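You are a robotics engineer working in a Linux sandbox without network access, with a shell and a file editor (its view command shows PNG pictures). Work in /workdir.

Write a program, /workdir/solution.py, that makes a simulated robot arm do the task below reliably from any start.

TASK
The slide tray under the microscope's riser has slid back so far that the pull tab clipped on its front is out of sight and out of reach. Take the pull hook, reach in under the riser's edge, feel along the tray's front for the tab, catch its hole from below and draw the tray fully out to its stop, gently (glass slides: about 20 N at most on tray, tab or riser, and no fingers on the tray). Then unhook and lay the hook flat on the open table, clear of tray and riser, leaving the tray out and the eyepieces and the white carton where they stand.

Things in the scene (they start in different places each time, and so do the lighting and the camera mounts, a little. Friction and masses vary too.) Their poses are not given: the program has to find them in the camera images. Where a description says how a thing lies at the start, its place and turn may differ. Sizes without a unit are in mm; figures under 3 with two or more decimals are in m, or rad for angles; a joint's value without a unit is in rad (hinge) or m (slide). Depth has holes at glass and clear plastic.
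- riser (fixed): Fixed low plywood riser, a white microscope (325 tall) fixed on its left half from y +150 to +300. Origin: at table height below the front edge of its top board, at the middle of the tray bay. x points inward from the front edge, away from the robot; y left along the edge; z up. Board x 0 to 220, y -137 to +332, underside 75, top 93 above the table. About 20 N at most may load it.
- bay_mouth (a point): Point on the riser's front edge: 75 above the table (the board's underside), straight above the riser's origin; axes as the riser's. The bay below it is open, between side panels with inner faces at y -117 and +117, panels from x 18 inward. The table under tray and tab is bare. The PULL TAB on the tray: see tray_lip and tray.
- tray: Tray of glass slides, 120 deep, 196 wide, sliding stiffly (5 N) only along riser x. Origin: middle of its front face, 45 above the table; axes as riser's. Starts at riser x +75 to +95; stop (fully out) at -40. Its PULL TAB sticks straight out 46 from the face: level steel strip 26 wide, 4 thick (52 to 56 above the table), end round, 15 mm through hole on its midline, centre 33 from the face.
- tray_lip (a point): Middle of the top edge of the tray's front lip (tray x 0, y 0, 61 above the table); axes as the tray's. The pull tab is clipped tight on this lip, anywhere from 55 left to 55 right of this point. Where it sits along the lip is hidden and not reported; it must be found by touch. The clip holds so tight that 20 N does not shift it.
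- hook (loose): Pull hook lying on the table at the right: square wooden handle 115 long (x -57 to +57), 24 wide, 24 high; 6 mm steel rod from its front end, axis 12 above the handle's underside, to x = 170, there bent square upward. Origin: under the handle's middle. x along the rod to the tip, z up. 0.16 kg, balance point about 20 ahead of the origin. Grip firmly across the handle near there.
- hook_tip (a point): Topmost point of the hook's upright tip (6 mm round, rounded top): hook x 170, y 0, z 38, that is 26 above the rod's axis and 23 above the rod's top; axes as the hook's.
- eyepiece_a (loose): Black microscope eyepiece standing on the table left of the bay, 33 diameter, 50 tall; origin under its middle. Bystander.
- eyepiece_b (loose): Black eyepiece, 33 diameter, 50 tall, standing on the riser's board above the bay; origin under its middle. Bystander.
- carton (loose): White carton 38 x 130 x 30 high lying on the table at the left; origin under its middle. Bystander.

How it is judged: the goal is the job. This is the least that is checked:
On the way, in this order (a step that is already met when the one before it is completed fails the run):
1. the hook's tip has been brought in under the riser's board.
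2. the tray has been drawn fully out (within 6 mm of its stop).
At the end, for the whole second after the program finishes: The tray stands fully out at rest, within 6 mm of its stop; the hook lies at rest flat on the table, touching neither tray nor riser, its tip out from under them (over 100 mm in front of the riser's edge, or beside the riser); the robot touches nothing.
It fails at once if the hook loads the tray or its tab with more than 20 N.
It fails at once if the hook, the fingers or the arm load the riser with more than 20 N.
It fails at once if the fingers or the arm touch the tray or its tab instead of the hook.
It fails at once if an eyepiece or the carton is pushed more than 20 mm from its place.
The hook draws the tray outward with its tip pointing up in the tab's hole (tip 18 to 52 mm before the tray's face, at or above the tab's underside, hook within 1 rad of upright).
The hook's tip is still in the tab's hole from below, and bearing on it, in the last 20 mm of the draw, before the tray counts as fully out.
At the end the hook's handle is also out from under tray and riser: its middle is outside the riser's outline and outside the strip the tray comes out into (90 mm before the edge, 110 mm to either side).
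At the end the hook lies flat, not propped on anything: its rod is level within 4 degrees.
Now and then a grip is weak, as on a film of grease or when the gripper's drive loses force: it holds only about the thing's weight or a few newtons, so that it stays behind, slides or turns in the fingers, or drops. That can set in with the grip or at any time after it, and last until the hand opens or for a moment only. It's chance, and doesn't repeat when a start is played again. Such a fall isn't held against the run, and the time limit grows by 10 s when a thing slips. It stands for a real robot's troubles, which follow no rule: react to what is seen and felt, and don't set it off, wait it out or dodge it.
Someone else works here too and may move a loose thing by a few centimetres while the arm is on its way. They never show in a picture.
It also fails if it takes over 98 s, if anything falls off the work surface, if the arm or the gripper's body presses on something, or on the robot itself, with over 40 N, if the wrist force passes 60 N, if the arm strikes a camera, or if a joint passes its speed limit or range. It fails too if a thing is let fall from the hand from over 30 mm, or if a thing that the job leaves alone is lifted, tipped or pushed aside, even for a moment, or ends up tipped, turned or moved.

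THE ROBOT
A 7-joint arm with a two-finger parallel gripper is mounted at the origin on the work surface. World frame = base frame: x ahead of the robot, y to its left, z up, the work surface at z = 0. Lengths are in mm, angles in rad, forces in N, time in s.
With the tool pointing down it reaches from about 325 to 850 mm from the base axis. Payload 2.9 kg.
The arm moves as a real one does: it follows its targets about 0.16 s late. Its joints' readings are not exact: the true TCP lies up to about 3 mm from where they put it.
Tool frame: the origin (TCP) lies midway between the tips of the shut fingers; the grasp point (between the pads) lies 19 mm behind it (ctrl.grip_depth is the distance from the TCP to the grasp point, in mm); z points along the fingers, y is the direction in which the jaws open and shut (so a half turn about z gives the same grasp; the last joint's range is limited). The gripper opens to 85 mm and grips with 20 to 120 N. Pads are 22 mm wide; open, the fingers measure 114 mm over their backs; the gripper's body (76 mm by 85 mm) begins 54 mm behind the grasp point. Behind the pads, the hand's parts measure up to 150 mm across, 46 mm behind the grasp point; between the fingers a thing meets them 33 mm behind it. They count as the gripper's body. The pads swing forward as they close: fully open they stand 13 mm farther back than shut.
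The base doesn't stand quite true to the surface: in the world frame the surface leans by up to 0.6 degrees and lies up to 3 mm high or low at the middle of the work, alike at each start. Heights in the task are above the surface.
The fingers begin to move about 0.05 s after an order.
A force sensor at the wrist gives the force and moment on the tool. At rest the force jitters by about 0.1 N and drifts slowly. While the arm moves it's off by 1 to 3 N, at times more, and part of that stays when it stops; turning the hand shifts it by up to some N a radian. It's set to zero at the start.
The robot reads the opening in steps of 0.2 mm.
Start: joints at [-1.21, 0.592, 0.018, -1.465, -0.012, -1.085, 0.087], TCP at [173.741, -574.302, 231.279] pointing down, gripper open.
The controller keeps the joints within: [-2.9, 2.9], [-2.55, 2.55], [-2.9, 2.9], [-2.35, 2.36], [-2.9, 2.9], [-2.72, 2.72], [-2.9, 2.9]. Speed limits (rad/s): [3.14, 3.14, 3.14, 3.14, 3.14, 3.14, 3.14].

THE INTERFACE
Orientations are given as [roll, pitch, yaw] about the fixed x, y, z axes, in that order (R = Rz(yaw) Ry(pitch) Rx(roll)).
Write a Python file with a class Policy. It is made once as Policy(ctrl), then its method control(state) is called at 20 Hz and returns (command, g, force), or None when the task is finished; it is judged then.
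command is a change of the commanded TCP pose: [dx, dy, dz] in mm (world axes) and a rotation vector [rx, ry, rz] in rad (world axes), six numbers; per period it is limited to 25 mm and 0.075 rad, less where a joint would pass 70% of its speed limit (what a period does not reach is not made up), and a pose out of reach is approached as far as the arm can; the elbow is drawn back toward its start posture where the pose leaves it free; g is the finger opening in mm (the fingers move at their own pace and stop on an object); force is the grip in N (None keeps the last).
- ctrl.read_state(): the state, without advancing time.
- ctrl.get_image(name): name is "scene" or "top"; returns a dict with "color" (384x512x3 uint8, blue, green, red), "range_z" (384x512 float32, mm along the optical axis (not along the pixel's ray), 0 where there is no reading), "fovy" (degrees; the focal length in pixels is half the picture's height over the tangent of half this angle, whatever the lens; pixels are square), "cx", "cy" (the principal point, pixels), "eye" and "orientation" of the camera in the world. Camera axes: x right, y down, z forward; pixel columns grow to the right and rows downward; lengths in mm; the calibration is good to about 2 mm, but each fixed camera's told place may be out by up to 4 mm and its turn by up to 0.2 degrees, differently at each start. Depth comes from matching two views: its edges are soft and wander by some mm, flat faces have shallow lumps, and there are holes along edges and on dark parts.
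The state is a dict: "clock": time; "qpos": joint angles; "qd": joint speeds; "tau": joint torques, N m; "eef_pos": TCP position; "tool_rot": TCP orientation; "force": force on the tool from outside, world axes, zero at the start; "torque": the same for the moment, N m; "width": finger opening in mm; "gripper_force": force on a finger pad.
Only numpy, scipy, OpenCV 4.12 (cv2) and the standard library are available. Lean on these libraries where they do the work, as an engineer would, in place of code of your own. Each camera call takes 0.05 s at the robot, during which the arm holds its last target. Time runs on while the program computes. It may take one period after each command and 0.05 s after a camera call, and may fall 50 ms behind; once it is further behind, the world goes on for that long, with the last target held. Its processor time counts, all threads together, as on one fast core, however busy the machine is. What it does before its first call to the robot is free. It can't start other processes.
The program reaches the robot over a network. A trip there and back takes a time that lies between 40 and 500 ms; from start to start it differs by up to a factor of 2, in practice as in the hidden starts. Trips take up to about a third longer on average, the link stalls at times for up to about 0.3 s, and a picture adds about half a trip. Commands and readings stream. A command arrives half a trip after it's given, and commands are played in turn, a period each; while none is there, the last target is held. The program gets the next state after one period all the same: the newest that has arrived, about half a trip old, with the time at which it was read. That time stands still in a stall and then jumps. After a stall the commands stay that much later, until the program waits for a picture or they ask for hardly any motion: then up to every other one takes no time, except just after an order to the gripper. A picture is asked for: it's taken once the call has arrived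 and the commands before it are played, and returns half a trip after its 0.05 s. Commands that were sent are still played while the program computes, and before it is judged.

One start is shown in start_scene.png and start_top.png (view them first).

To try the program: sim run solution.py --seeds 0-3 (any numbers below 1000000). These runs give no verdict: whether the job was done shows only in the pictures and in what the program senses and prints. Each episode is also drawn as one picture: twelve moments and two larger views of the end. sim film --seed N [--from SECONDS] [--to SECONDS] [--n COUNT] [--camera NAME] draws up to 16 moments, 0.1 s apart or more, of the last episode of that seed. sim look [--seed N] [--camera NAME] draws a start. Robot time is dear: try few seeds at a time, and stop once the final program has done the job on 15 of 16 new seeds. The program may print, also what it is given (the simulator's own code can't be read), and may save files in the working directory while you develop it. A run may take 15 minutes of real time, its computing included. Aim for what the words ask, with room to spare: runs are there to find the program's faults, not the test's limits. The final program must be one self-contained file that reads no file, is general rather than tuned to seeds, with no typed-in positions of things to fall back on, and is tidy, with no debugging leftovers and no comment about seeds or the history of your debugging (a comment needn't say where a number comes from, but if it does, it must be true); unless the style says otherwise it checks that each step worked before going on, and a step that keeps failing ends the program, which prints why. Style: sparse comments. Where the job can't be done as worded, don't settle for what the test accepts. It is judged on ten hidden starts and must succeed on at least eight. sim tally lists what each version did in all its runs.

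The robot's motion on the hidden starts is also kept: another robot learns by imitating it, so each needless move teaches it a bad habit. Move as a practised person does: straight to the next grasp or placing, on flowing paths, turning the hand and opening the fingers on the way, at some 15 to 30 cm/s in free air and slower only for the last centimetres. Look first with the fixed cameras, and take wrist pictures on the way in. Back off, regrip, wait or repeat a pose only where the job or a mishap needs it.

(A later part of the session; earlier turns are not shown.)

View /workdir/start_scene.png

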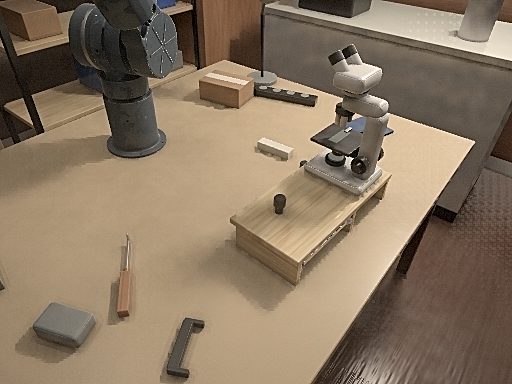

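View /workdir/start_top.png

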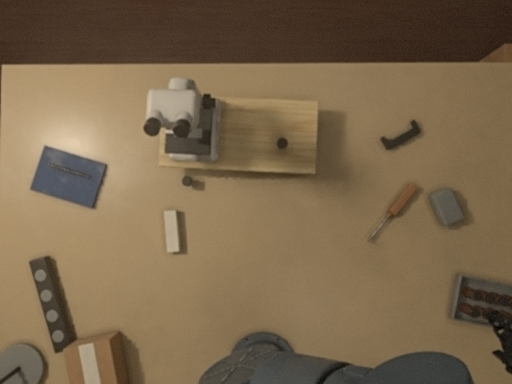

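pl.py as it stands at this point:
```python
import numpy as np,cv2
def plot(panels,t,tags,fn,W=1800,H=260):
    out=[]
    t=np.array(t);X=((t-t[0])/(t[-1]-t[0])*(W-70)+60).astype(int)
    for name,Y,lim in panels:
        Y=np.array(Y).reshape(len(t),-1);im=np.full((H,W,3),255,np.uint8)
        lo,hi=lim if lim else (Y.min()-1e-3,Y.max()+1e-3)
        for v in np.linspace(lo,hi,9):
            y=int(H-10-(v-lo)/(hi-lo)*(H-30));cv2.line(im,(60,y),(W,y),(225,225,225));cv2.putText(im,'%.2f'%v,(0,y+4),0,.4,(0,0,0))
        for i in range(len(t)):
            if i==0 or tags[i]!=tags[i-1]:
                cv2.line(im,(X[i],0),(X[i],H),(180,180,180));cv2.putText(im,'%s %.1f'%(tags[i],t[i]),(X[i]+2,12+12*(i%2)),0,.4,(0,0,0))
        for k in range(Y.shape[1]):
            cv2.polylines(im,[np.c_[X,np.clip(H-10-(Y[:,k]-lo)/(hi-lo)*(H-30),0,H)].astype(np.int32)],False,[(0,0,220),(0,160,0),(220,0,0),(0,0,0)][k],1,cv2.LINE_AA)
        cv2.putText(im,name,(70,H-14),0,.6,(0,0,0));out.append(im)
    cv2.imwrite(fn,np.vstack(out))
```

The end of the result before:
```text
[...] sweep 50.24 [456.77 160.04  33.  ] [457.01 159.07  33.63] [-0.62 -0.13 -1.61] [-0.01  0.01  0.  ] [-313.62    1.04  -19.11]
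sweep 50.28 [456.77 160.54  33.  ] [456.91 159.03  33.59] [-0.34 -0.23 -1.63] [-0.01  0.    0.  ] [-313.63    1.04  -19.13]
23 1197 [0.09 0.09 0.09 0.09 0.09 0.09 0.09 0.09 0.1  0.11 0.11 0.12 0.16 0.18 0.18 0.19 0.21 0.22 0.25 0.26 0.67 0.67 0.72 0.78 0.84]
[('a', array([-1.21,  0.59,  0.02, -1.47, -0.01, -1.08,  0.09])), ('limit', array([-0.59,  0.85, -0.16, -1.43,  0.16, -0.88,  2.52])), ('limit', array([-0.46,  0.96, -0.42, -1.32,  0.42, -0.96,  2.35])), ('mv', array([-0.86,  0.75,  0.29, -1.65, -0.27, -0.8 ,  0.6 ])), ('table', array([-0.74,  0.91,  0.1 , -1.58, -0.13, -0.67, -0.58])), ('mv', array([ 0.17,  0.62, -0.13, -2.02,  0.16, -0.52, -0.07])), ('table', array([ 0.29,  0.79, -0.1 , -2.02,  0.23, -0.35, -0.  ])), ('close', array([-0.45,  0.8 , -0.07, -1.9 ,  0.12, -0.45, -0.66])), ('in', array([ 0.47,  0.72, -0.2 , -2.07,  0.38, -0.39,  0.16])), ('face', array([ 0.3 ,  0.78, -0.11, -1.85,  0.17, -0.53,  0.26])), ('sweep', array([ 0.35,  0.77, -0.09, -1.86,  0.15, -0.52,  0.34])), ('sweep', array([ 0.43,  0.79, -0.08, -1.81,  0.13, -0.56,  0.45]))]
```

```bash
cd /workdir; cat > solution.py <<'E'
"""Draw the slide tray out from under the riser with the pull hook.

Poses are (x, y, height above the table, yaw). Tip positions are in the riser's frame.
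"""
from collections import deque

import cv2
import numpy as np
from scipy import ndimage
from scipy.optimize import least_squares
from scipy.spatial.transform import Rotation

cv2.setNumThreads(1)

DT = 0.05

BOARD_TOP, BOARD_DEPTH, BOARD_RIGHT, BOARD_LEFT = 93.0, 220.0, -137.0, 332.0
FACE_NEAREST, FACE_FARTHEST, FACE_STOP = 75.0, 95.0, -40.0
TAB_RANGE, TAB_HALF, TAB_LENGTH, HOLE_AHEAD, HOLE_PLAY = 55.0, 13.0, 46.0, 33.0, 4.5
HANDLE = np.array([(x, y, z) for x in (-57.5, 57.5) for y in (-12, 12) for z in (0, 24)])
ROD = np.array([(x, 0, 12) for x in np.arange(76.0, 168.0, 3.0)])
TIP_X, TIP_Z, TIP_RADIUS, GRIP_X = 170.0, 38.0, 3.0, 20.0
REACH = TIP_X - GRIP_X

OPEN, GRIP_FORCE = 62.0, 100.0
GRASP_Z, HOVER_Z, CARRY_LIFT = 6.0, 75.0, 52.0
TIP_LOW, TIP_HIGH = 45.0, 65.0  # under the tab; between the tab's top and the board
ENTRY_Y = -84.0  # between the tab's farthest place and the tray's corner
NEAREST_RADIUS = 350.0
TIP_STIFFNESS = np.array([20.0, 3.0, 3.0])  # N/mm of the hook in the fingers
FAST = 260.0
X, Y, Z = np.eye(3)


class Trouble(Exception):
    """A step did not work."""


def wrap(angle):
    return (angle + np.pi) % (2 * np.pi) - np.pi


def turn(angle):
    c, s = np.cos(angle), np.sin(angle)
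    return np.array([[c, -s, 0], [s, c, 0], [0, 0, 1]])


def raised(pose, height):
    return np.r_[pose[:2], height, pose[3]]


def sample(image, uv):
    return ndimage.map_coordinates(image, [uv[..., 1], uv[..., 0]], order=1, mode="nearest")


class View:
    """One picture, with heights taken above the table as it shows in that camera."""

    def __init__(self, image, earlier=None):
        depth = image["range_z"]
        self.eye = np.asarray(image["eye"], float)
        self.rot = Rotation.from_euler("xyz", image["orientation"]).as_matrix()
        self.focal = depth.shape[0] / 2 / np.tan(np.radians(image["fovy"]) / 2)
        self.centre = np.array([image["cx"], image["cy"]])
        self.valid = depth > 0
        if earlier is None:
            v, u = np.indices(depth.shape)
            rays = np.dstack([(u - image["cx"]) / self.focal, (v - image["cy"]) / self.focal, np.ones(u.shape)])
            self.rays = (rays @ self.rot.T).astype(np.float32)
        else:
            self.rays = earlier.rays
        self.points = self.rays * depth[..., None] + self.eye.astype(np.float32)
        self.plane = self.fit_table() if earlier is None else earlier.plane
        a, b, c = self.plane.astype(np.float32)
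        self.height = self.points[..., 2] - a * self.points[..., 0] - b * self.points[..., 1] - c
        self.table = self.valid & (np.abs(self.height) < 6)
        blue, self.light, red = cv2.split(np.log(cv2.GaussianBlur(image["color"].astype(np.float32), (0, 0), 0.6) + 6))
        self.warm = red - blue
        self.red = red - 1.3 * self.light + 0.3 * blue
        self.red -= np.median(self.red[::4, ::4][self.table[::4, ::4]])
        self.light -= np.median(self.light[::4, ::4][self.table[::4, ::4]])
        self.black = (self.light < -0.7) & (self.red < 0.08)

    def fit_table(self):
        p = self.points[::3, ::3][self.valid[::3, ::3]].astype(float)
        p = p[(np.abs(p[:, 2]) < 35) & (np.hypot(p[:, 0], p[:, 1]) < 900) & (p[:, 0] > 150)]
        design = np.c_[p[:, :2], np.ones(len(p))]
        keep = np.ones(len(p), bool)
        for _ in range(5):
            plane = np.linalg.lstsq(design[keep], p[keep, 2], rcond=None)[0]
            error = p[:, 2] - design @ plane
            keep = np.abs(error) < 2.5 * error[keep].std()
        return plane

    def project(self, points):
        p = (points - self.eye) @ self.rot
        return p[..., :2] / p[..., 2:] * self.focal + self.centre

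    def on_plane(self, mask, plane, height):
        """Where the masked pixels' rays meet a level above the table."""
        normal = np.array([-plane[0], -plane[1], 1.0])
        rays = self.rays[mask]
        return self.eye + rays * ((plane[2] + height - self.eye @ normal) / (rays @ normal))[:, None]

    def above(self, height):
        mask = (self.valid & (self.height > height)).astype(np.uint8)
        return cv2.morphologyEx(mask, cv2.MORPH_OPEN, np.ones((3, 3))).astype(bool)


def table_plane(views):
    """The lean comes from depth; depth's offset is larger than the table's, so the height is the nominal one."""
    lean = np.mean([v.plane[:2] for v in views], axis=0)
    return np.r_[lean, -lean @ np.median(views[0].points[views[0].table][:, :2], axis=0)]


def to_world(pose, local, plane):
    """Points of a thing that stands on the table at (x, y, yaw)."""
    p = local @ turn(pose[2]).T + [pose[0], pose[1], 0]
    p[..., 2] += p[..., :2] @ plane[:2] + plane[2]
    return p


def find_riser(top, scene, plane):
    level = (top.valid & (np.abs(top.height - BOARD_TOP) < 12)).astype(np.uint8)
    level = cv2.morphologyEx(level, cv2.MORPH_CLOSE, np.ones((3, 3)))
    level = cv2.morphologyEx(level, cv2.MORPH_OPEN, np.ones((3, 3)))
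    count, labels, stats, _ = cv2.connectedComponentsWithStats(level)
    if count < 2 or stats[1:, cv2.CC_STAT_AREA].max() < 3000:
        raise Trouble("the riser's board is not in the picture")
    points = top.on_plane(labels == 1 + np.argmax(stats[1:, cv2.CC_STAT_AREA]), plane, BOARD_TOP)
    yaw = np.radians((cv2.minAreaRect(points[:, :2].astype(np.float32))[2] + 45) % 90 - 45)
    local = points @ turn(yaw)
    origin = [np.percentile(local[:, 0], [1, 99]).mean() - BOARD_DEPTH / 2,
              np.percentile(local[:, 1], 0.3) - 5 - BOARD_RIGHT, 0]
    from_top = fit_board(top, np.r_[(turn(yaw) @ origin)[:2], yaw], plane)
    from_scene = fit_board(scene, from_top, plane)
    if np.hypot(*(from_scene - from_top)[:2]) > 16 or abs(from_scene[2] - from_top[2]) > 0.02:
        return from_top
    return 0.75 * from_top + 0.25 * from_scene


def fit_board(view, pose, plane):
    """Move the board's front, back and right edges onto the colour edges near them."""
    along_y, along_x = np.arange(-130.0, 130.0, 5.0), np.arange(8.0, 214.0, 5.0)
    edges = [(np.c_[0 * along_y, along_y], (1, 0)), (np.c_[0 * along_y + BOARD_DEPTH, along_y], (1, 0)),
             (np.c_[along_x, 0 * along_x + BOARD_RIGHT], (0, 1))]
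    shifts = np.arange(-12.0, 12.1, 0.75)
    channels = [view.light, 3 * view.warm]
    pivot = pose + turn(pose[2])[:, 0] * BOARD_DEPTH / 2
    best = (-1.0, pose)
    for yaw in pose[2] + np.arange(-0.028, 0.029, 0.004):
        trial = np.r_[(pivot - turn(yaw)[:, 0] * BOARD_DEPTH / 2)[:2], yaw]
        strength = []
        for points, normal in edges:
            grid = points[:, None] + shifts[:, None] * normal
            uv = view.project(to_world(trial, np.dstack([grid, np.full(grid.shape[:2], BOARD_TOP)]), plane))
            slope = [ndimage.uniform_filter1d(np.gradient(sample(c, uv), axis=1), 7, axis=0) for c in channels]
            strength.append(np.sqrt(np.hypot(*slope)).mean(axis=0))
        in_x, in_y = strength[0] + strength[1], strength[2]
        if in_x.max() + in_y.max() > best[0]:
            best = (in_x.max() + in_y.max(), trial + turn(yaw) @ [shifts[in_x.argmax()], shifts[in_y.argmax()], 0])
    return best[1]


def inside_outline(view, corners, pixels):
    """Soft mask of a convex body's outline at the given pixels."""
    uv = view.project(corners)
    hull = uv[cv2.convexHull(uv.astype(np.float32), returnPoints=False)[:, 0]]
    side = np.roll(hull, -1, axis=0) - hull
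    normal = np.c_[side[:, 1], -side[:, 0]] / np.linalg.norm(side, axis=1)[:, None]
    distance = (pixels @ normal.T - (hull * normal).sum(axis=1)).max(axis=1)
    return 0.5 - 0.5 * np.tanh(distance / 1.3)


def fit_handle(view, corners_of, start, hidden):
    """Fit the handle's outline (two shifts, one angle) to the red pixels; also gives overlap and share in view."""
    uv = view.project(corners_of(start))
    size = np.array(view.red.shape[::-1])
    lo, hi = np.clip(uv.min(axis=0) - 14, 0, size - 2).astype(int), np.clip(uv.max(axis=0) + 15, 2, size).astype(int)
    window = np.s_[lo[1]:hi[1], lo[0]:hi[0]]
    red, seen = view.red[window].ravel(), ~hidden[window].ravel()
    if (red[seen] > 0.1).sum() < 20:
        return start, 0.0, 0.0
    target = np.clip((red / np.median(red[seen & (red > 0.1)]) - 0.15) / 0.7, 0, 1)[seen]
    pixels = np.mgrid[window][::-1].reshape(2, -1).T.astype(float)
    scale = np.array([1, 1, 0.01])

    def residual(q):
        return np.r_[inside_outline(view, corners_of(start + q * scale), pixels[seen]) - target, 0.02 * q]

    found = start + least_squares(residual, np.zeros(3), x_scale=5.0, max_nfev=20, ftol=1e-3).x * scale
    model = inside_outline(view, corners_of(found), pixels)
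    overlap = np.minimum(model[seen], target).sum() / max(np.maximum(model[seen], target).sum(), 1)
    return found, overlap, model[seen].sum() / max(model.sum(), 1)


def find_handle(view, plane, near=None):
    """Pose of the handle lying on the table (its yaw up to a half turn), or None."""
    high = view.above(48)
    hidden = cv2.dilate((high | view.black).astype(np.uint8), np.ones((3, 3))).astype(bool)
    red = (view.red > 0.1) & ~high & view.valid & (view.height > -8)
    red = cv2.morphologyEx(red.astype(np.uint8), cv2.MORPH_OPEN, np.ones((2, 2)))
    _, labels, stats, _ = cv2.connectedComponentsWithStats(cv2.dilate(red, np.ones((9, 9))))
    best = (0.0, None)
    for k in np.flatnonzero((stats[:, cv2.CC_STAT_AREA] > 300) & (stats[:, cv2.CC_STAT_AREA] < 4000)):
        blob = (labels == k) & (red > 0)
        if blob.sum() < 60 or not 5 < np.median(view.height[blob]) < 32:
            continue
        xy = view.on_plane(blob, plane, 12)[:, :2]
        middle = xy.mean(axis=0)
        spread, axes = np.linalg.eigh(np.cov(xy.T))
        if not (16 < spread[1] ** 0.5 < 50 and spread[0] ** 0.5 < 18 and 200 < np.hypot(*middle) < 900):
            continue
        if near is not None and np.hypot(*(middle - near)) > 300:
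            continue
        start = np.r_[middle, np.arctan2(axes[1, 1], axes[0, 1])]
        pose, overlap, shown = fit_handle(view, lambda q: to_world(q, HANDLE, plane), start, hidden)
        if overlap > 0.62 and shown > 0.5 and overlap * shown > best[0]:
            best = (overlap * shown, pose)
    return best[1]


def rod_side(pose, views, plane):
    """Positive if the rod leaves the handle along the pose's x, negative if it leaves the other end."""
    total = 0.0
    for sign, p in ((1, pose), (-1, pose + [0, 0, np.pi])):
        strip = to_world(p, ROD[:, None] + np.arange(-12.0, 12.1, 1.5)[:, None] * Y, plane)
        for view in views:
            ridge = np.abs(np.diff(sample(view.light, view.project(strip)), 2, axis=1)).sum(axis=1)
            total += sign * np.percentile(ridge, 35)
    return total


def hook_in_hand(view, origin, axes):
    """Slide, rise (mm) and pitch of the held hook against where it should be, or None if too little shows."""
    def place(local, q):
        pitched = Rotation.from_rotvec([0, -q[2], 0]).apply(local.reshape(-1, 3) - [GRIP_X, 0, 12])
        return ((pitched + [GRIP_X + q[0], 0, 12 + q[1]]) @ axes.T + origin).reshape(local.shape)

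    hidden = cv2.dilate((view.above(origin[2] + 52) | view.black).astype(np.uint8), np.ones((3, 3))).astype(bool)
    q, overlap, shown = fit_handle(view, lambda q: place(HANDLE, q), np.zeros(3), hidden)
    return q, overlap, shown


class Arm:
    """Motion primitives. Each is a generator that yields one command a period."""

    def __init__(self, state, plane):
        self.state, self.plane = state, plane
        self.lean = Rotation.from_rotvec([plane[1], -plane[0], 0])
        self.opening = state["width"]
        self.held_width = None
        self.fresh = True
        self.wrenches = deque([np.zeros(6)], maxlen=5)
        self.zero = np.zeros(6)
        self.goal = np.r_[0, 0, 0, state["tool_rot"][2]]
        self.rebase()

    def update(self, state):
        self.fresh = state["clock"] > self.state["clock"]
        self.state = state
        if self.fresh:
            self.wrenches.append(np.r_[state["force"], state["torque"]])

    def height(self, point):
        return point[2] - point[:2] @ self.plane[:2] - self.plane[2]

    def attitude(self):
        return Rotation.from_euler("xyz", self.state["tool_rot"])

    def pose(self):
        p = self.state["eef_pos"]
        return np.r_[p[:2], self.height(p), self.goal[3] + wrap(self.state["tool_rot"][2] - self.goal[3])]

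    def rebase(self):
        self.goal = self.pose()
        self.sent = (np.array(self.state["eef_pos"]), self.attitude())

    def tare(self):
        self.zero = np.median(self.wrenches, axis=0)

    def wrench(self):
        return self.wrenches[-1] - self.zero

    def step(self, goal):
        position = np.r_[goal[:2], goal[2] + goal[:2] @ self.plane[:2] + self.plane[2]]
        attitude = self.lean * Rotation.from_euler("xyz", [np.pi, 0, goal[3]])
        command = np.r_[position - self.sent[0], (attitude * self.sent[1].inv()).as_rotvec()]
        self.goal, self.sent = np.array(goal), (position, attitude)
        yield command
        if self.held_width is not None and not self.grip_is_firm():
            raise Trouble("the hook slipped in the fingers")

    def grip_is_firm(self):
        return abs(self.state["width"] - self.held_width) < 2 and self.state["gripper_force"] > 0.4 * GRIP_FORCE

    def wait(self, seconds, until=lambda: False):
        for _ in range(round(seconds / DT)):
            if until():
                return True
            yield from self.step(self.goal)
        return until()

    def path(self, legs, blend):
        """Goals along (pose, speed) legs, with start, corners and end rounded over the blend time."""
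        poses = np.array([self.goal] + [pose for pose, _ in legs])
        lengths = np.linalg.norm(np.diff(poses, axis=0) * [1, 1, 1, 200], axis=1)
        times = np.r_[0, np.cumsum(np.maximum(lengths / [speed for _, speed in legs], 1e-3))]
        window = np.hanning(round(blend / DT) + 2)[1:-1]
        ticks = np.arange(2 - len(window), np.ceil(times[-1] / DT) + len(window)) * DT
        return np.array([np.convolve(np.interp(ticks, times, c), window / window.sum(), "valid") for c in poses.T]).T

    def move(self, *legs, blend=0.45, limit=None, watch=None):
        for goal in self.path(legs, blend):
            yield from self.step(goal)
            if watch:
                watch()
            if limit and np.linalg.norm(self.wrench()[:3]) > limit:
                yield from self.recoil()
                raise Trouble("met something on the way")

    def recoil(self):
        force = self.wrench()[:3]
        yield from self.move((self.pose() + np.r_[4 * force / np.linalg.norm(force), 0], 200), blend=0.05)

    def settle(self, tolerance, seconds=1.5):
        """Wait for the hand to arrive; if it stays far off, part of the commands was cut and is sent again."""
        def error():
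            return np.linalg.norm((self.pose() - self.goal) * [1, 1, 1, REACH])

        if not (yield from self.wait(seconds, lambda: error() < tolerance)) and error() > 6:
            goal = self.goal
            self.rebase()
            yield from self.move((goal, 100))
            if not (yield from self.wait(seconds, lambda: error() < 6)):
                raise Trouble("the hand does not reach its goal")

    def probe(self, direction, distance, speed, lead, touched):
        """Creep until touched(), never commanding more than the lead beyond the last reading."""
        start, direction = self.goal, np.r_[direction, 0]
        for _ in range(round((3 * distance / speed + 2) / DT)):
            if touched():
                return True
            done = (self.pose() - start) @ direction
            if done > distance - 1.5:
                break
            sent = (self.goal - start) @ direction
            advance = np.clip(min(done + lead, distance) - sent, 0, speed * DT)
            yield from self.step(self.goal + direction * advance)
        return False


class Policy:
    def __init__(self, ctrl):
        self.ctrl = ctrl
        self.arm = None
        self.first_views = {}
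        self.plane = self.riser = self.hook = None
        self.scene_offset = np.zeros(3)
        self.grasp_z = GRASP_Z
        self.face_nearest, self.tab_y = FACE_NEAREST, None
        self.tray_out = False
        self.job = self.run()

    def control(self, state):
        if self.arm:
            self.arm.update(state)
        try:
            command = next(self.job)
        except StopIteration:
            return None
        except Trouble as trouble:
            print("Stopped:", trouble)
            return None
        return command, self.arm.opening, GRIP_FORCE

    def run(self):
        self.survey()
        for attempt in range(5):
            try:
                if attempt:
                    yield from self.look_again()
                yield from self.pick_up()
                if not self.tray_out:
                    yield from self.bring_to_bay()
                    face = yield from self.feel_face()
                    yield from self.feel_tab(face)
                    yield from self.catch_hole(face)
                    yield from self.draw()
                yield from self.lay_down()
                self.check_result()
                print("Done: the tray is out and the hook lies on the table.")
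                return
            except Trouble as trouble:
                print(f"At {self.arm.state['clock']:.1f} s: {trouble}")
                yield from self.let_go()
        raise Trouble("five attempts failed")

    # Looking

    def look(self, name):
        view = View(self.ctrl.get_image(name), self.first_views.get(name))
        self.first_views.setdefault(name, view)
        return view

    def survey(self):
        top, scene = self.look("top"), self.look("scene")
        self.plane = table_plane([top, scene])
        self.riser = find_riser(top, scene, self.plane)
        self.arm = Arm(self.ctrl.read_state(), self.plane)
        if not self.locate_hook(top, scene):
            raise Trouble("the hook is not in the pictures")

    def locate_hook(self, top, scene):
        near = None if self.hook is None else self.hook[:2]
        in_scene = find_handle(scene, self.plane, near)
        in_top = find_handle(top, self.plane, near)
        if in_top is None and in_scene is None:
            return False
        pose = in_scene + self.scene_offset if in_top is None else in_top
        if self.hook is None and in_top is not None and in_scene is not None:
            gap = (in_top - in_scene) * [1, 1, 0]
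            if np.linalg.norm(gap) < 25:
                self.scene_offset = 0.75 * gap
                pose = in_top - 0.25 * gap
        if self.hook is not None and abs(np.cos(pose[2] - self.hook[2])) > 0.75:
            flip = np.cos(pose[2] - self.hook[2]) < 0
        else:
            flip = rod_side(pose, [top, scene], self.plane) < 0
        self.hook = pose + [0, 0, np.pi * flip]
        return True

    def look_again(self):
        """Find the hook from where the hand is, or else with the arm swung aside."""
        arm = self.arm
        for _ in range(3):
            if self.locate_hook(self.look("top"), self.look("scene")):
                return
            angle = -0.4 if arm.goal[1] > -0.6 * arm.goal[0] else 0.4
            aside = np.r_[turn(angle)[:2, :2] @ arm.goal[:2], 160, arm.goal[3] + angle]
            aside[:2] *= min(1, 400 / np.hypot(*aside[:2]))
            yield from arm.move((raised(arm.goal, 130), FAST), (aside, FAST))
            yield from arm.settle(10)
        raise Trouble("the hook is not in the pictures")

    # Frames

    def to_riser(self, points):
        return (np.asarray(points)[..., :2] - self.riser[:2]) @ turn(self.riser[2])[:2, :2]

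    def tip(self):
        """Where the joints put the hook's tip."""
        p = self.arm.state["eef_pos"] + self.arm.attitude().apply([REACH, 0, self.grasp_z - TIP_Z])
        return np.r_[self.to_riser(p), self.arm.height(p)]

    def hand_for(self, x, y, z):
        xy = self.riser[:2] + turn(self.riser[2])[:2, :2] @ [x - REACH, y]
        return np.r_[xy, z - TIP_Z + self.grasp_z, self.riser[2]]

    def aim(self):
        """Where the tip has been sent."""
        goal = self.arm.goal
        return np.r_[self.to_riser(goal[:2] + REACH * turn(goal[3])[:2, 0]), goal[2] + TIP_Z - self.grasp_z]

    def load(self):
        """Force on the hook in riser axes; sideways it is read from the moment, which is the quieter signal."""
        force, moment = self.arm.wrench().reshape(2, 3) @ turn(self.riser[2])
        return np.array([force[0], 1000 * moment[2] / REACH, force[2]])

    def along(self, axis):
        return turn(self.riser[2]) @ axis

    def in_bay(self):
        x, y, _ = self.aim()
        return abs(y) < 115 and x > min(-15, self.face_nearest - TAB_LENGTH - 15)

    # Steps

    def grasp_pose(self):
        xy = self.hook[:2] + GRIP_X * turn(self.hook[2])[:2, 0]
        bearing = np.arctan2(xy[1], xy[0])
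        swing = wrap(self.hook[2] - bearing)
        if abs(swing) > 2.9 and swing * (self.arm.goal[3] - bearing) < -5:
            swing -= np.sign(swing) * 2 * np.pi
        return np.r_[xy, GRASP_Z, bearing + swing]

    def pick_up(self):
        arm = self.arm
        arm.opening = OPEN
        for _ in range(4):
            planned = self.grasp_pose()
            yield from arm.move((raised(planned, HOVER_Z), FAST))
            seen = find_handle(self.look("scene"), self.plane, self.hook[:2])
            if seen is not None:
                seen += self.scene_offset
                seen[2] = self.hook[2] + wrap(2 * (seen[2] - self.hook[2])) / 2
                self.hook = seen
            grasp = self.grasp_pose()
            if np.linalg.norm((grasp - planned) * [1, 1, 1, 60]) < 12:
                break
        yield from arm.step(arm.goal)
        if np.linalg.norm((arm.pose() - arm.goal) * [1, 1, 1, REACH]) > 25:
            yield from arm.settle(15)
        arm.tare()
        yield from arm.move((raised(grasp, 34), 150), (grasp, 60), blend=0.35, limit=12)
        yield from arm.settle(5)
        arm.opening = 0.0
        yield from arm.wait(1.5, lambda: arm.state["gripper_force"] > 0.8 * GRIP_FORCE)
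        if not 18 < arm.state["width"] < 25.5 or arm.state["gripper_force"] < 0.5 * GRIP_FORCE:
            raise Trouble("the fingers have no firm hold of the handle")
        self.grasp_z = arm.pose()[2]
        yield from arm.step(arm.goal)
        arm.held_width = arm.state["width"]

    def clearance(self, path):
        """Least distance of hook and hand from riser and tray along a path, less any shortfall of reach."""
        heading = np.c_[np.cos(path[:, 3]), np.sin(path[:, 3])]
        least = np.hypot(path[:, 0], path[:, 1]).min() - NEAREST_RADIUS + 50
        boxes = [((0, BOARD_RIGHT), (BOARD_DEPTH, BOARD_LEFT)), ((self.face_nearest - TAB_LENGTH, -100), (100, 100))]
        for ahead, radius in ((-70, 15), (0, 50), (80, 3), (115, 3), (REACH, 3)):
            p = self.to_riser(path[:, :2] + ahead * heading)
            for lo, hi in boxes:
                least = min(least, np.linalg.norm(p - np.clip(p, lo, hi), axis=1).min() - radius)
        return least

    def carry(self, goal):
        """Lift the hook over the small things on the table and take it round the riser's corner."""
        arm = self.arm
        lifted = raised(arm.goal, self.grasp_z + CARRY_LIFT)
        best = None
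        for back in (0, 25, 50, 75, 100, 130):
            for share in (0.6, 0.35, 0.85):
                via = lifted + (goal - lifted) * [0.6, 0.6, 0, share] - np.r_[self.along(X) * back, 0]
                legs = [(lifted, 160), (via, FAST), (goal, 0.8 * FAST)]
                score = min(self.clearance(arm.path(legs, 0.55)), 30) - 0.02 * back - 2 * abs(share - 0.6)
                if best is None or score > best[0]:
                    best = (score, legs)
            if best[0] > 25:
                break
        yield from arm.move(*best[1], blend=0.55)

    def bring_to_bay(self):
        arm = self.arm
        y = ENTRY_Y if self.tab_y is None else max(ENTRY_Y, self.tab_y - 30)
        x = self.face_nearest - 15
        if self.in_bay():
            start = raised(arm.goal, self.grasp_z + TIP_LOW - TIP_Z)
            x = min(x, max(self.aim()[0], 20))
            yield from arm.move((start, 40), (self.hand_for(x, y, TIP_LOW), 60), blend=0.3)
            yield from arm.settle(4)
            yield from arm.move((self.hand_for(x, y, TIP_HIGH), 50), blend=0.3)
        else:
            yield from self.carry(self.hand_for(min(-45, self.face_nearest - TAB_LENGTH - 20), y, TIP_HIGH))
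        yield from self.check_hold()
        yield from arm.move((self.hand_for(self.face_nearest - 15, y, TIP_HIGH), 90), limit=6)

    def check_hold(self):
        arm = self.arm
        yield from arm.settle(6)
        view = self.look("scene")
        yield from arm.step(arm.goal)
        axes = arm.attitude().as_matrix() * [1, -1, -1]
        origin = arm.state["eef_pos"] + axes @ [-GRIP_X, 0, -self.grasp_z] - self.scene_offset
        print("DBG hold", hook_in_hand(view, origin, axes))
        yield from arm.settle(3)
        arm.tare()

    def touch(self, axis, distance, speed, lead, threshold, back):
        """Feel forward along a riser axis and back off; gives the tip's place at the contact, or None."""
        arm = self.arm
        if not (yield from arm.probe(self.along(axis), distance, speed, lead, lambda: self.load() @ axis < -threshold)):
            return None
        readings = []

        def note():
            force = -self.load() @ axis
            if force > threshold:
                readings.append((force, self.tip() @ axis - force / (TIP_STIFFNESS @ axis)))

        note()
        clear = arm.goal + np.r_[self.along(axis) * (self.tip() @ axis - back - self.aim() @ axis), 0]
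        yield from arm.move((clear, 90), blend=0.1, watch=note)
        for _ in range(40):
            note()
            if self.tip() @ axis < readings[0][1] - 0.4 * back:
                break
            yield from arm.step(arm.goal)
        return np.array(readings)

    def feel_face(self):
        for _ in range(3):
            readings = yield from self.touch(X, FACE_FARTHEST + 18 - self.aim()[0], 11, 5, 1.5, 24)
            if readings is None:
                break
            if len(readings) > 2:
                face = readings[:, 1].max() + TIP_RADIUS
                self.face_nearest = face
                return face
        raise Trouble("did not feel the tray's front")

    def feel_tab(self, face):
        for _ in range(3):
            readings = yield from self.touch(Y, TAB_RANGE + 2 - self.aim()[1], 15, 6, 0.7, 8)
            if readings is None:
                break
            if len(readings) > 2:
                self.tab_y = np.median(readings[:4, 1]) + TIP_RADIUS + TAB_HALF
                return
        self.tab_y = None
        raise Trouble("did not feel the tab")

    def catch_hole(self, face):
        arm = self.arm
        for dx, dy in ((0, 0), (0, -4), (0, 4), (-4, 0), (4, 0)):
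            hole = np.array([face - HOLE_AHEAD + dx, self.tab_y + dy])
            yield from arm.move((self.hand_for(*self.aim()[:2], TIP_LOW - 1), 50),
                                (self.hand_for(*hole, TIP_LOW), 50), blend=0.25)
            yield from arm.wait(2.0, lambda: np.hypot(*(self.tip()[:2] - hole)) < 1.5)
            arm.tare()
            if not (yield from arm.probe(Z, TIP_HIGH - TIP_LOW, 16, 5, lambda: self.load()[2] < -2)):
                return
        raise Trouble("did not find the tab's hole")

    def draw(self):
        arm = self.arm
        start = self.tip()[0]
        stop = FACE_STOP - HOLE_AHEAD - HOLE_PLAY
        pulls = []
        speed = 0.0
        for _ in range(round(25 / DT)):
            x, (pull, side, _) = self.tip()[0], self.load()
            self.face_nearest = max(min(self.face_nearest, x + HOLE_AHEAD + HOLE_PLAY), FACE_STOP)
            if arm.fresh and start - x > HOLE_PLAY + 6:
                pulls.append(pull)
            sliding = np.median(pulls[-40:]) if len(pulls) > 4 else 7.0
            if pull > sliding + 2.5 and x < stop + 18:
                break
            if pull > 14:
                yield from arm.recoil()
                raise Trouble("the tray jams")
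            if len(pulls) > 6 and max(pulls[-5:]) < max(2.0, 0.6 * sliding):
                raise Trouble("the tray does not follow the hook")
            if x < stop - 25:
                raise Trouble("did not feel the tray's stop")
            left = self.aim()[0] - stop - 13
            speed = min(speed + 4, np.clip(2.5 * left, 6, 50))
            lead = 3.5 + 0.6 * max(x - stop - 13, 0)
            advance = np.clip(lead - (x - self.aim()[0]), 0, speed * DT)
            give = np.clip(side - np.clip(side, -1, 1), -4, 4) * 0.025
            yield from arm.step(arm.goal + np.r_[self.along(give * Y - advance * X), 0])
        else:
            raise Trouble("the arm cannot draw the tray any farther")
        self.tray_out = True
        self.face_nearest = FACE_STOP
        print("DBG stop", x - stop, sliding)
        yield from self.unhook()

    def unhook(self):
        arm = self.arm
        x, y = self.tip()[0] + HOLE_PLAY - 1, self.aim()[1]
        yield from arm.move((self.hand_for(x, y, self.aim()[2]), 90), blend=0.05)
        yield from arm.wait(1.0, lambda: self.load()[0] < 2)
        yield from arm.move((self.hand_for(x, y, TIP_LOW), 50), blend=0.25)
        yield from arm.wait(1.5, lambda: self.tip()[2] < TIP_LOW + 4)

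    def rest_pose(self):
        """Drawn back from the tray as far as the arm's reach allows, then turned to the right for the remainder."""
        y = self.aim()[1]
        clear_x = FACE_STOP - TAB_LENGTH - 50
        for x in np.arange(clear_x, clear_x + 61, 5):
            pose = self.hand_for(x, y, TIP_LOW)
            if np.hypot(*pose[:2]) > NEAREST_RADIUS:
                break
        return pose - [0, 0, 0, np.arccos(1 - (x - clear_x) / REACH)]

    def lay_down(self):
        arm = self.arm
        if self.in_bay() or self.aim()[2] > TIP_LOW - 2:
            rest = self.rest_pose()
            yield from arm.move((raised(arm.goal, rest[2]), 40), (rest, 130), blend=0.35)
        else:
            yield from self.carry(self.rest_pose())
        yield from self.release(self.grasp_z + 0.5, 14)

    def release(self, height, speed):
        arm = self.arm
        arm.held_width = None
        yield from arm.settle(8)
        arm.tare()
        if (yield from arm.probe(-Z, max(arm.goal[2] - height, 0), speed, 0.3 * speed, lambda: arm.wrench()[2] > 3)):
            yield from arm.step(raised(arm.goal, arm.pose()[2]))
        self.hook = np.r_[arm.goal[:2] - GRIP_X * turn(arm.goal[3])[:2, 0], arm.goal[3]]
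        arm.opening = OPEN
        yield from arm.wait(1.0, lambda: arm.state["width"] > 30)
        yield from arm.move((raised(arm.goal, HOVER_Z + 20), 200))

    def let_go(self):
        """After a mishap, leave the hook on the table and the open hand above it."""
        arm = self.arm
        carried = arm.held_width is not None
        arm.held_width = None
        yield from arm.move((arm.goal, FAST))
        yield from arm.wait(0.3)
        if carried and arm.state["width"] > 12:
            if self.in_bay() and self.load()[0] > 1.5:
                yield from self.unhook()
            yield from arm.move((raised(arm.goal, min(arm.goal[2], self.grasp_z + 24)), 100))
            yield from self.release(self.grasp_z + 1, 12)
        else:
            if carried:
                self.hook = np.r_[arm.goal[:2], arm.goal[3]]
            arm.opening = OPEN
            if not carried:
                yield from arm.wait(1.0, lambda: arm.state["width"] > 40)
            yield from arm.move((raised(arm.goal, max(arm.goal[2], HOVER_Z + 20)), 200))

    def check_result(self):
        top, scene = self.look("top"), self.look("scene")
        print("DBG end", self.locate_hook(top, scene), self.to_riser(to_world(self.hook, X * TIP_X, self.plane)))
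E
cat > wrap.txt <<'E'

import pickle as _pk
np.set_printoptions(precision=3,suppress=True,linewidth=200)
_P=Policy
FAULT=None
class _C:
    def __init__(s,c,o): s.c=c;s.o=o
    def get_image(s,n):
        im=s.c.get_image(n);s.o.ims.append((n,s.o.tag(),im,len(s.o.log)));return im
    def read_state(s): return s.c.read_state()
class Policy(_P):
    def __init__(s,c):
        s.log=[];s.ims=[];s.ft={};super().__init__(_C(c,s))
    def tag(s):
        if s.job.gi_running: return '?'
        g=s.job.gi_yieldfrom;t=[]
        while g is not None: t.append(g.gi_code.co_name);g=g.gi_yieldfrom
        return '/'.join(x for x in t if x!='step')
    def control(s,st):
        r=super().control(st)
        if s.arm and s.riser is not None:
            s.log.append(dict(tag=s.tag(),st=st,goal=s.arm.goal.copy(),tip=s.tip(),aim=s.aim(),load=s.load(),gz=s.grasp_z))
        if r is not None and FAULT: r=FAULT(s,st,r)
        if r is None or (st['clock']>96 and len(s.log)%20==0):
            key='%d_%d'%(s.riser[0],s.riser[1])
            if r is None: print('key',key,'riser',s.riser,'tab',s.tab_y,'hook0',s.h0)
            _pk.dump(dict(log=s.log,ims=s.ims,riser=s.riser,plane=s.plane,off=s.scene_offset,h0=s.h0),open('data/r%s.pkl'%key,'wb'))
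        if not hasattr(s,'h0'): s.h0=s.hook.copy()
        return r
E
cat > a3.py <<'E'
import pickle,sys,numpy as np,cv2
from pl import plot
d=pickle.load(open('data/r%s.pkl'%sys.argv[1],'rb'));L=d['log']
if len(sys.argv)>2: L=[l for l in L if float(sys.argv[2])<l['st']['clock']<float(sys.argv[3])]
g=lambda k:np.array([l['st'][k] for l in L]);h=lambda k:np.array([l[k] for l in L])
plot([('load',h('load'),(-12,12)),('tip',h('tip'),(-100,100)),('tip-aim',h('tip')-h('aim'),(-8,8)),('M',g('torque'),(-1,1)),('w',np.c_[g('width'),g('gripper_force')],None)],g('clock'),[l['tag'].split('/')[0][:8]+'/'+l['tag'].split('/')[-1][:4] for l in L],'pics/a.png')
I=[i[2]['color'] for i in d['ims']][2:14];I+=[I[0]*0]*(-len(I)%4 if len(I)>4 else 0)
cv2.imwrite('pics/b.png',np.vstack([np.hstack(I[k:k+4]) for k in range(0,len(I),4)]))
E
cat solution.py wrap.txt > dev.py; sim run dev.py --seeds 0-1
```

```text
seed 0: ran (39.35 s, 0.05 s of it while the program computed)
  peaks (forces smoothed over 0.04 s; joint_speed as a share of its limit): {'wrist_N': 13.87, 'joint_speed': 0.23}
  printed:
    DBG hold (array([ 7.649, 12.026, -0.006]), np.float64(0.7233817789136001), np.float64(0.3937807424267013))
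    DBG stop 0.30121602107735157 4.951202342131973
    DBG end True [-139.694   44.315]
    Done: the tray is out and the hook lies on the table.
    key 575_135 riser [575.172 135.038  -0.19 ] tab 38.4015735132288 hook0 [ 376.901 -269.533    0.049]
seed 1: ran (39.96 s)
  peaks (forces smoothed over 0.04 s; joint_speed as a share of its limit): {'wrist_N': 11.21, 'joint_speed': 0.28}
  printed:
    DBG hold (array([ 0.481, 10.024,  0.041]), np.float64(0.8286061898068865), np.float64(0.7233884797160242))
    DBG stop 4.106325992055105 5.189189666748179
    DBG end True [-144.525   -8.641]
    Done: the tray is out and the hook lies on the table.
    key 634_112 riser [634.151 112.021   0.185] tab -16.656541511347307 hook0 [ 506.763 -440.336    1.873]
seed 0 drawn, picture: /workdir/pics/film_11_0.png
seed 1 drawn, picture: /workdir/pics/film_11_1.png
2 run
```

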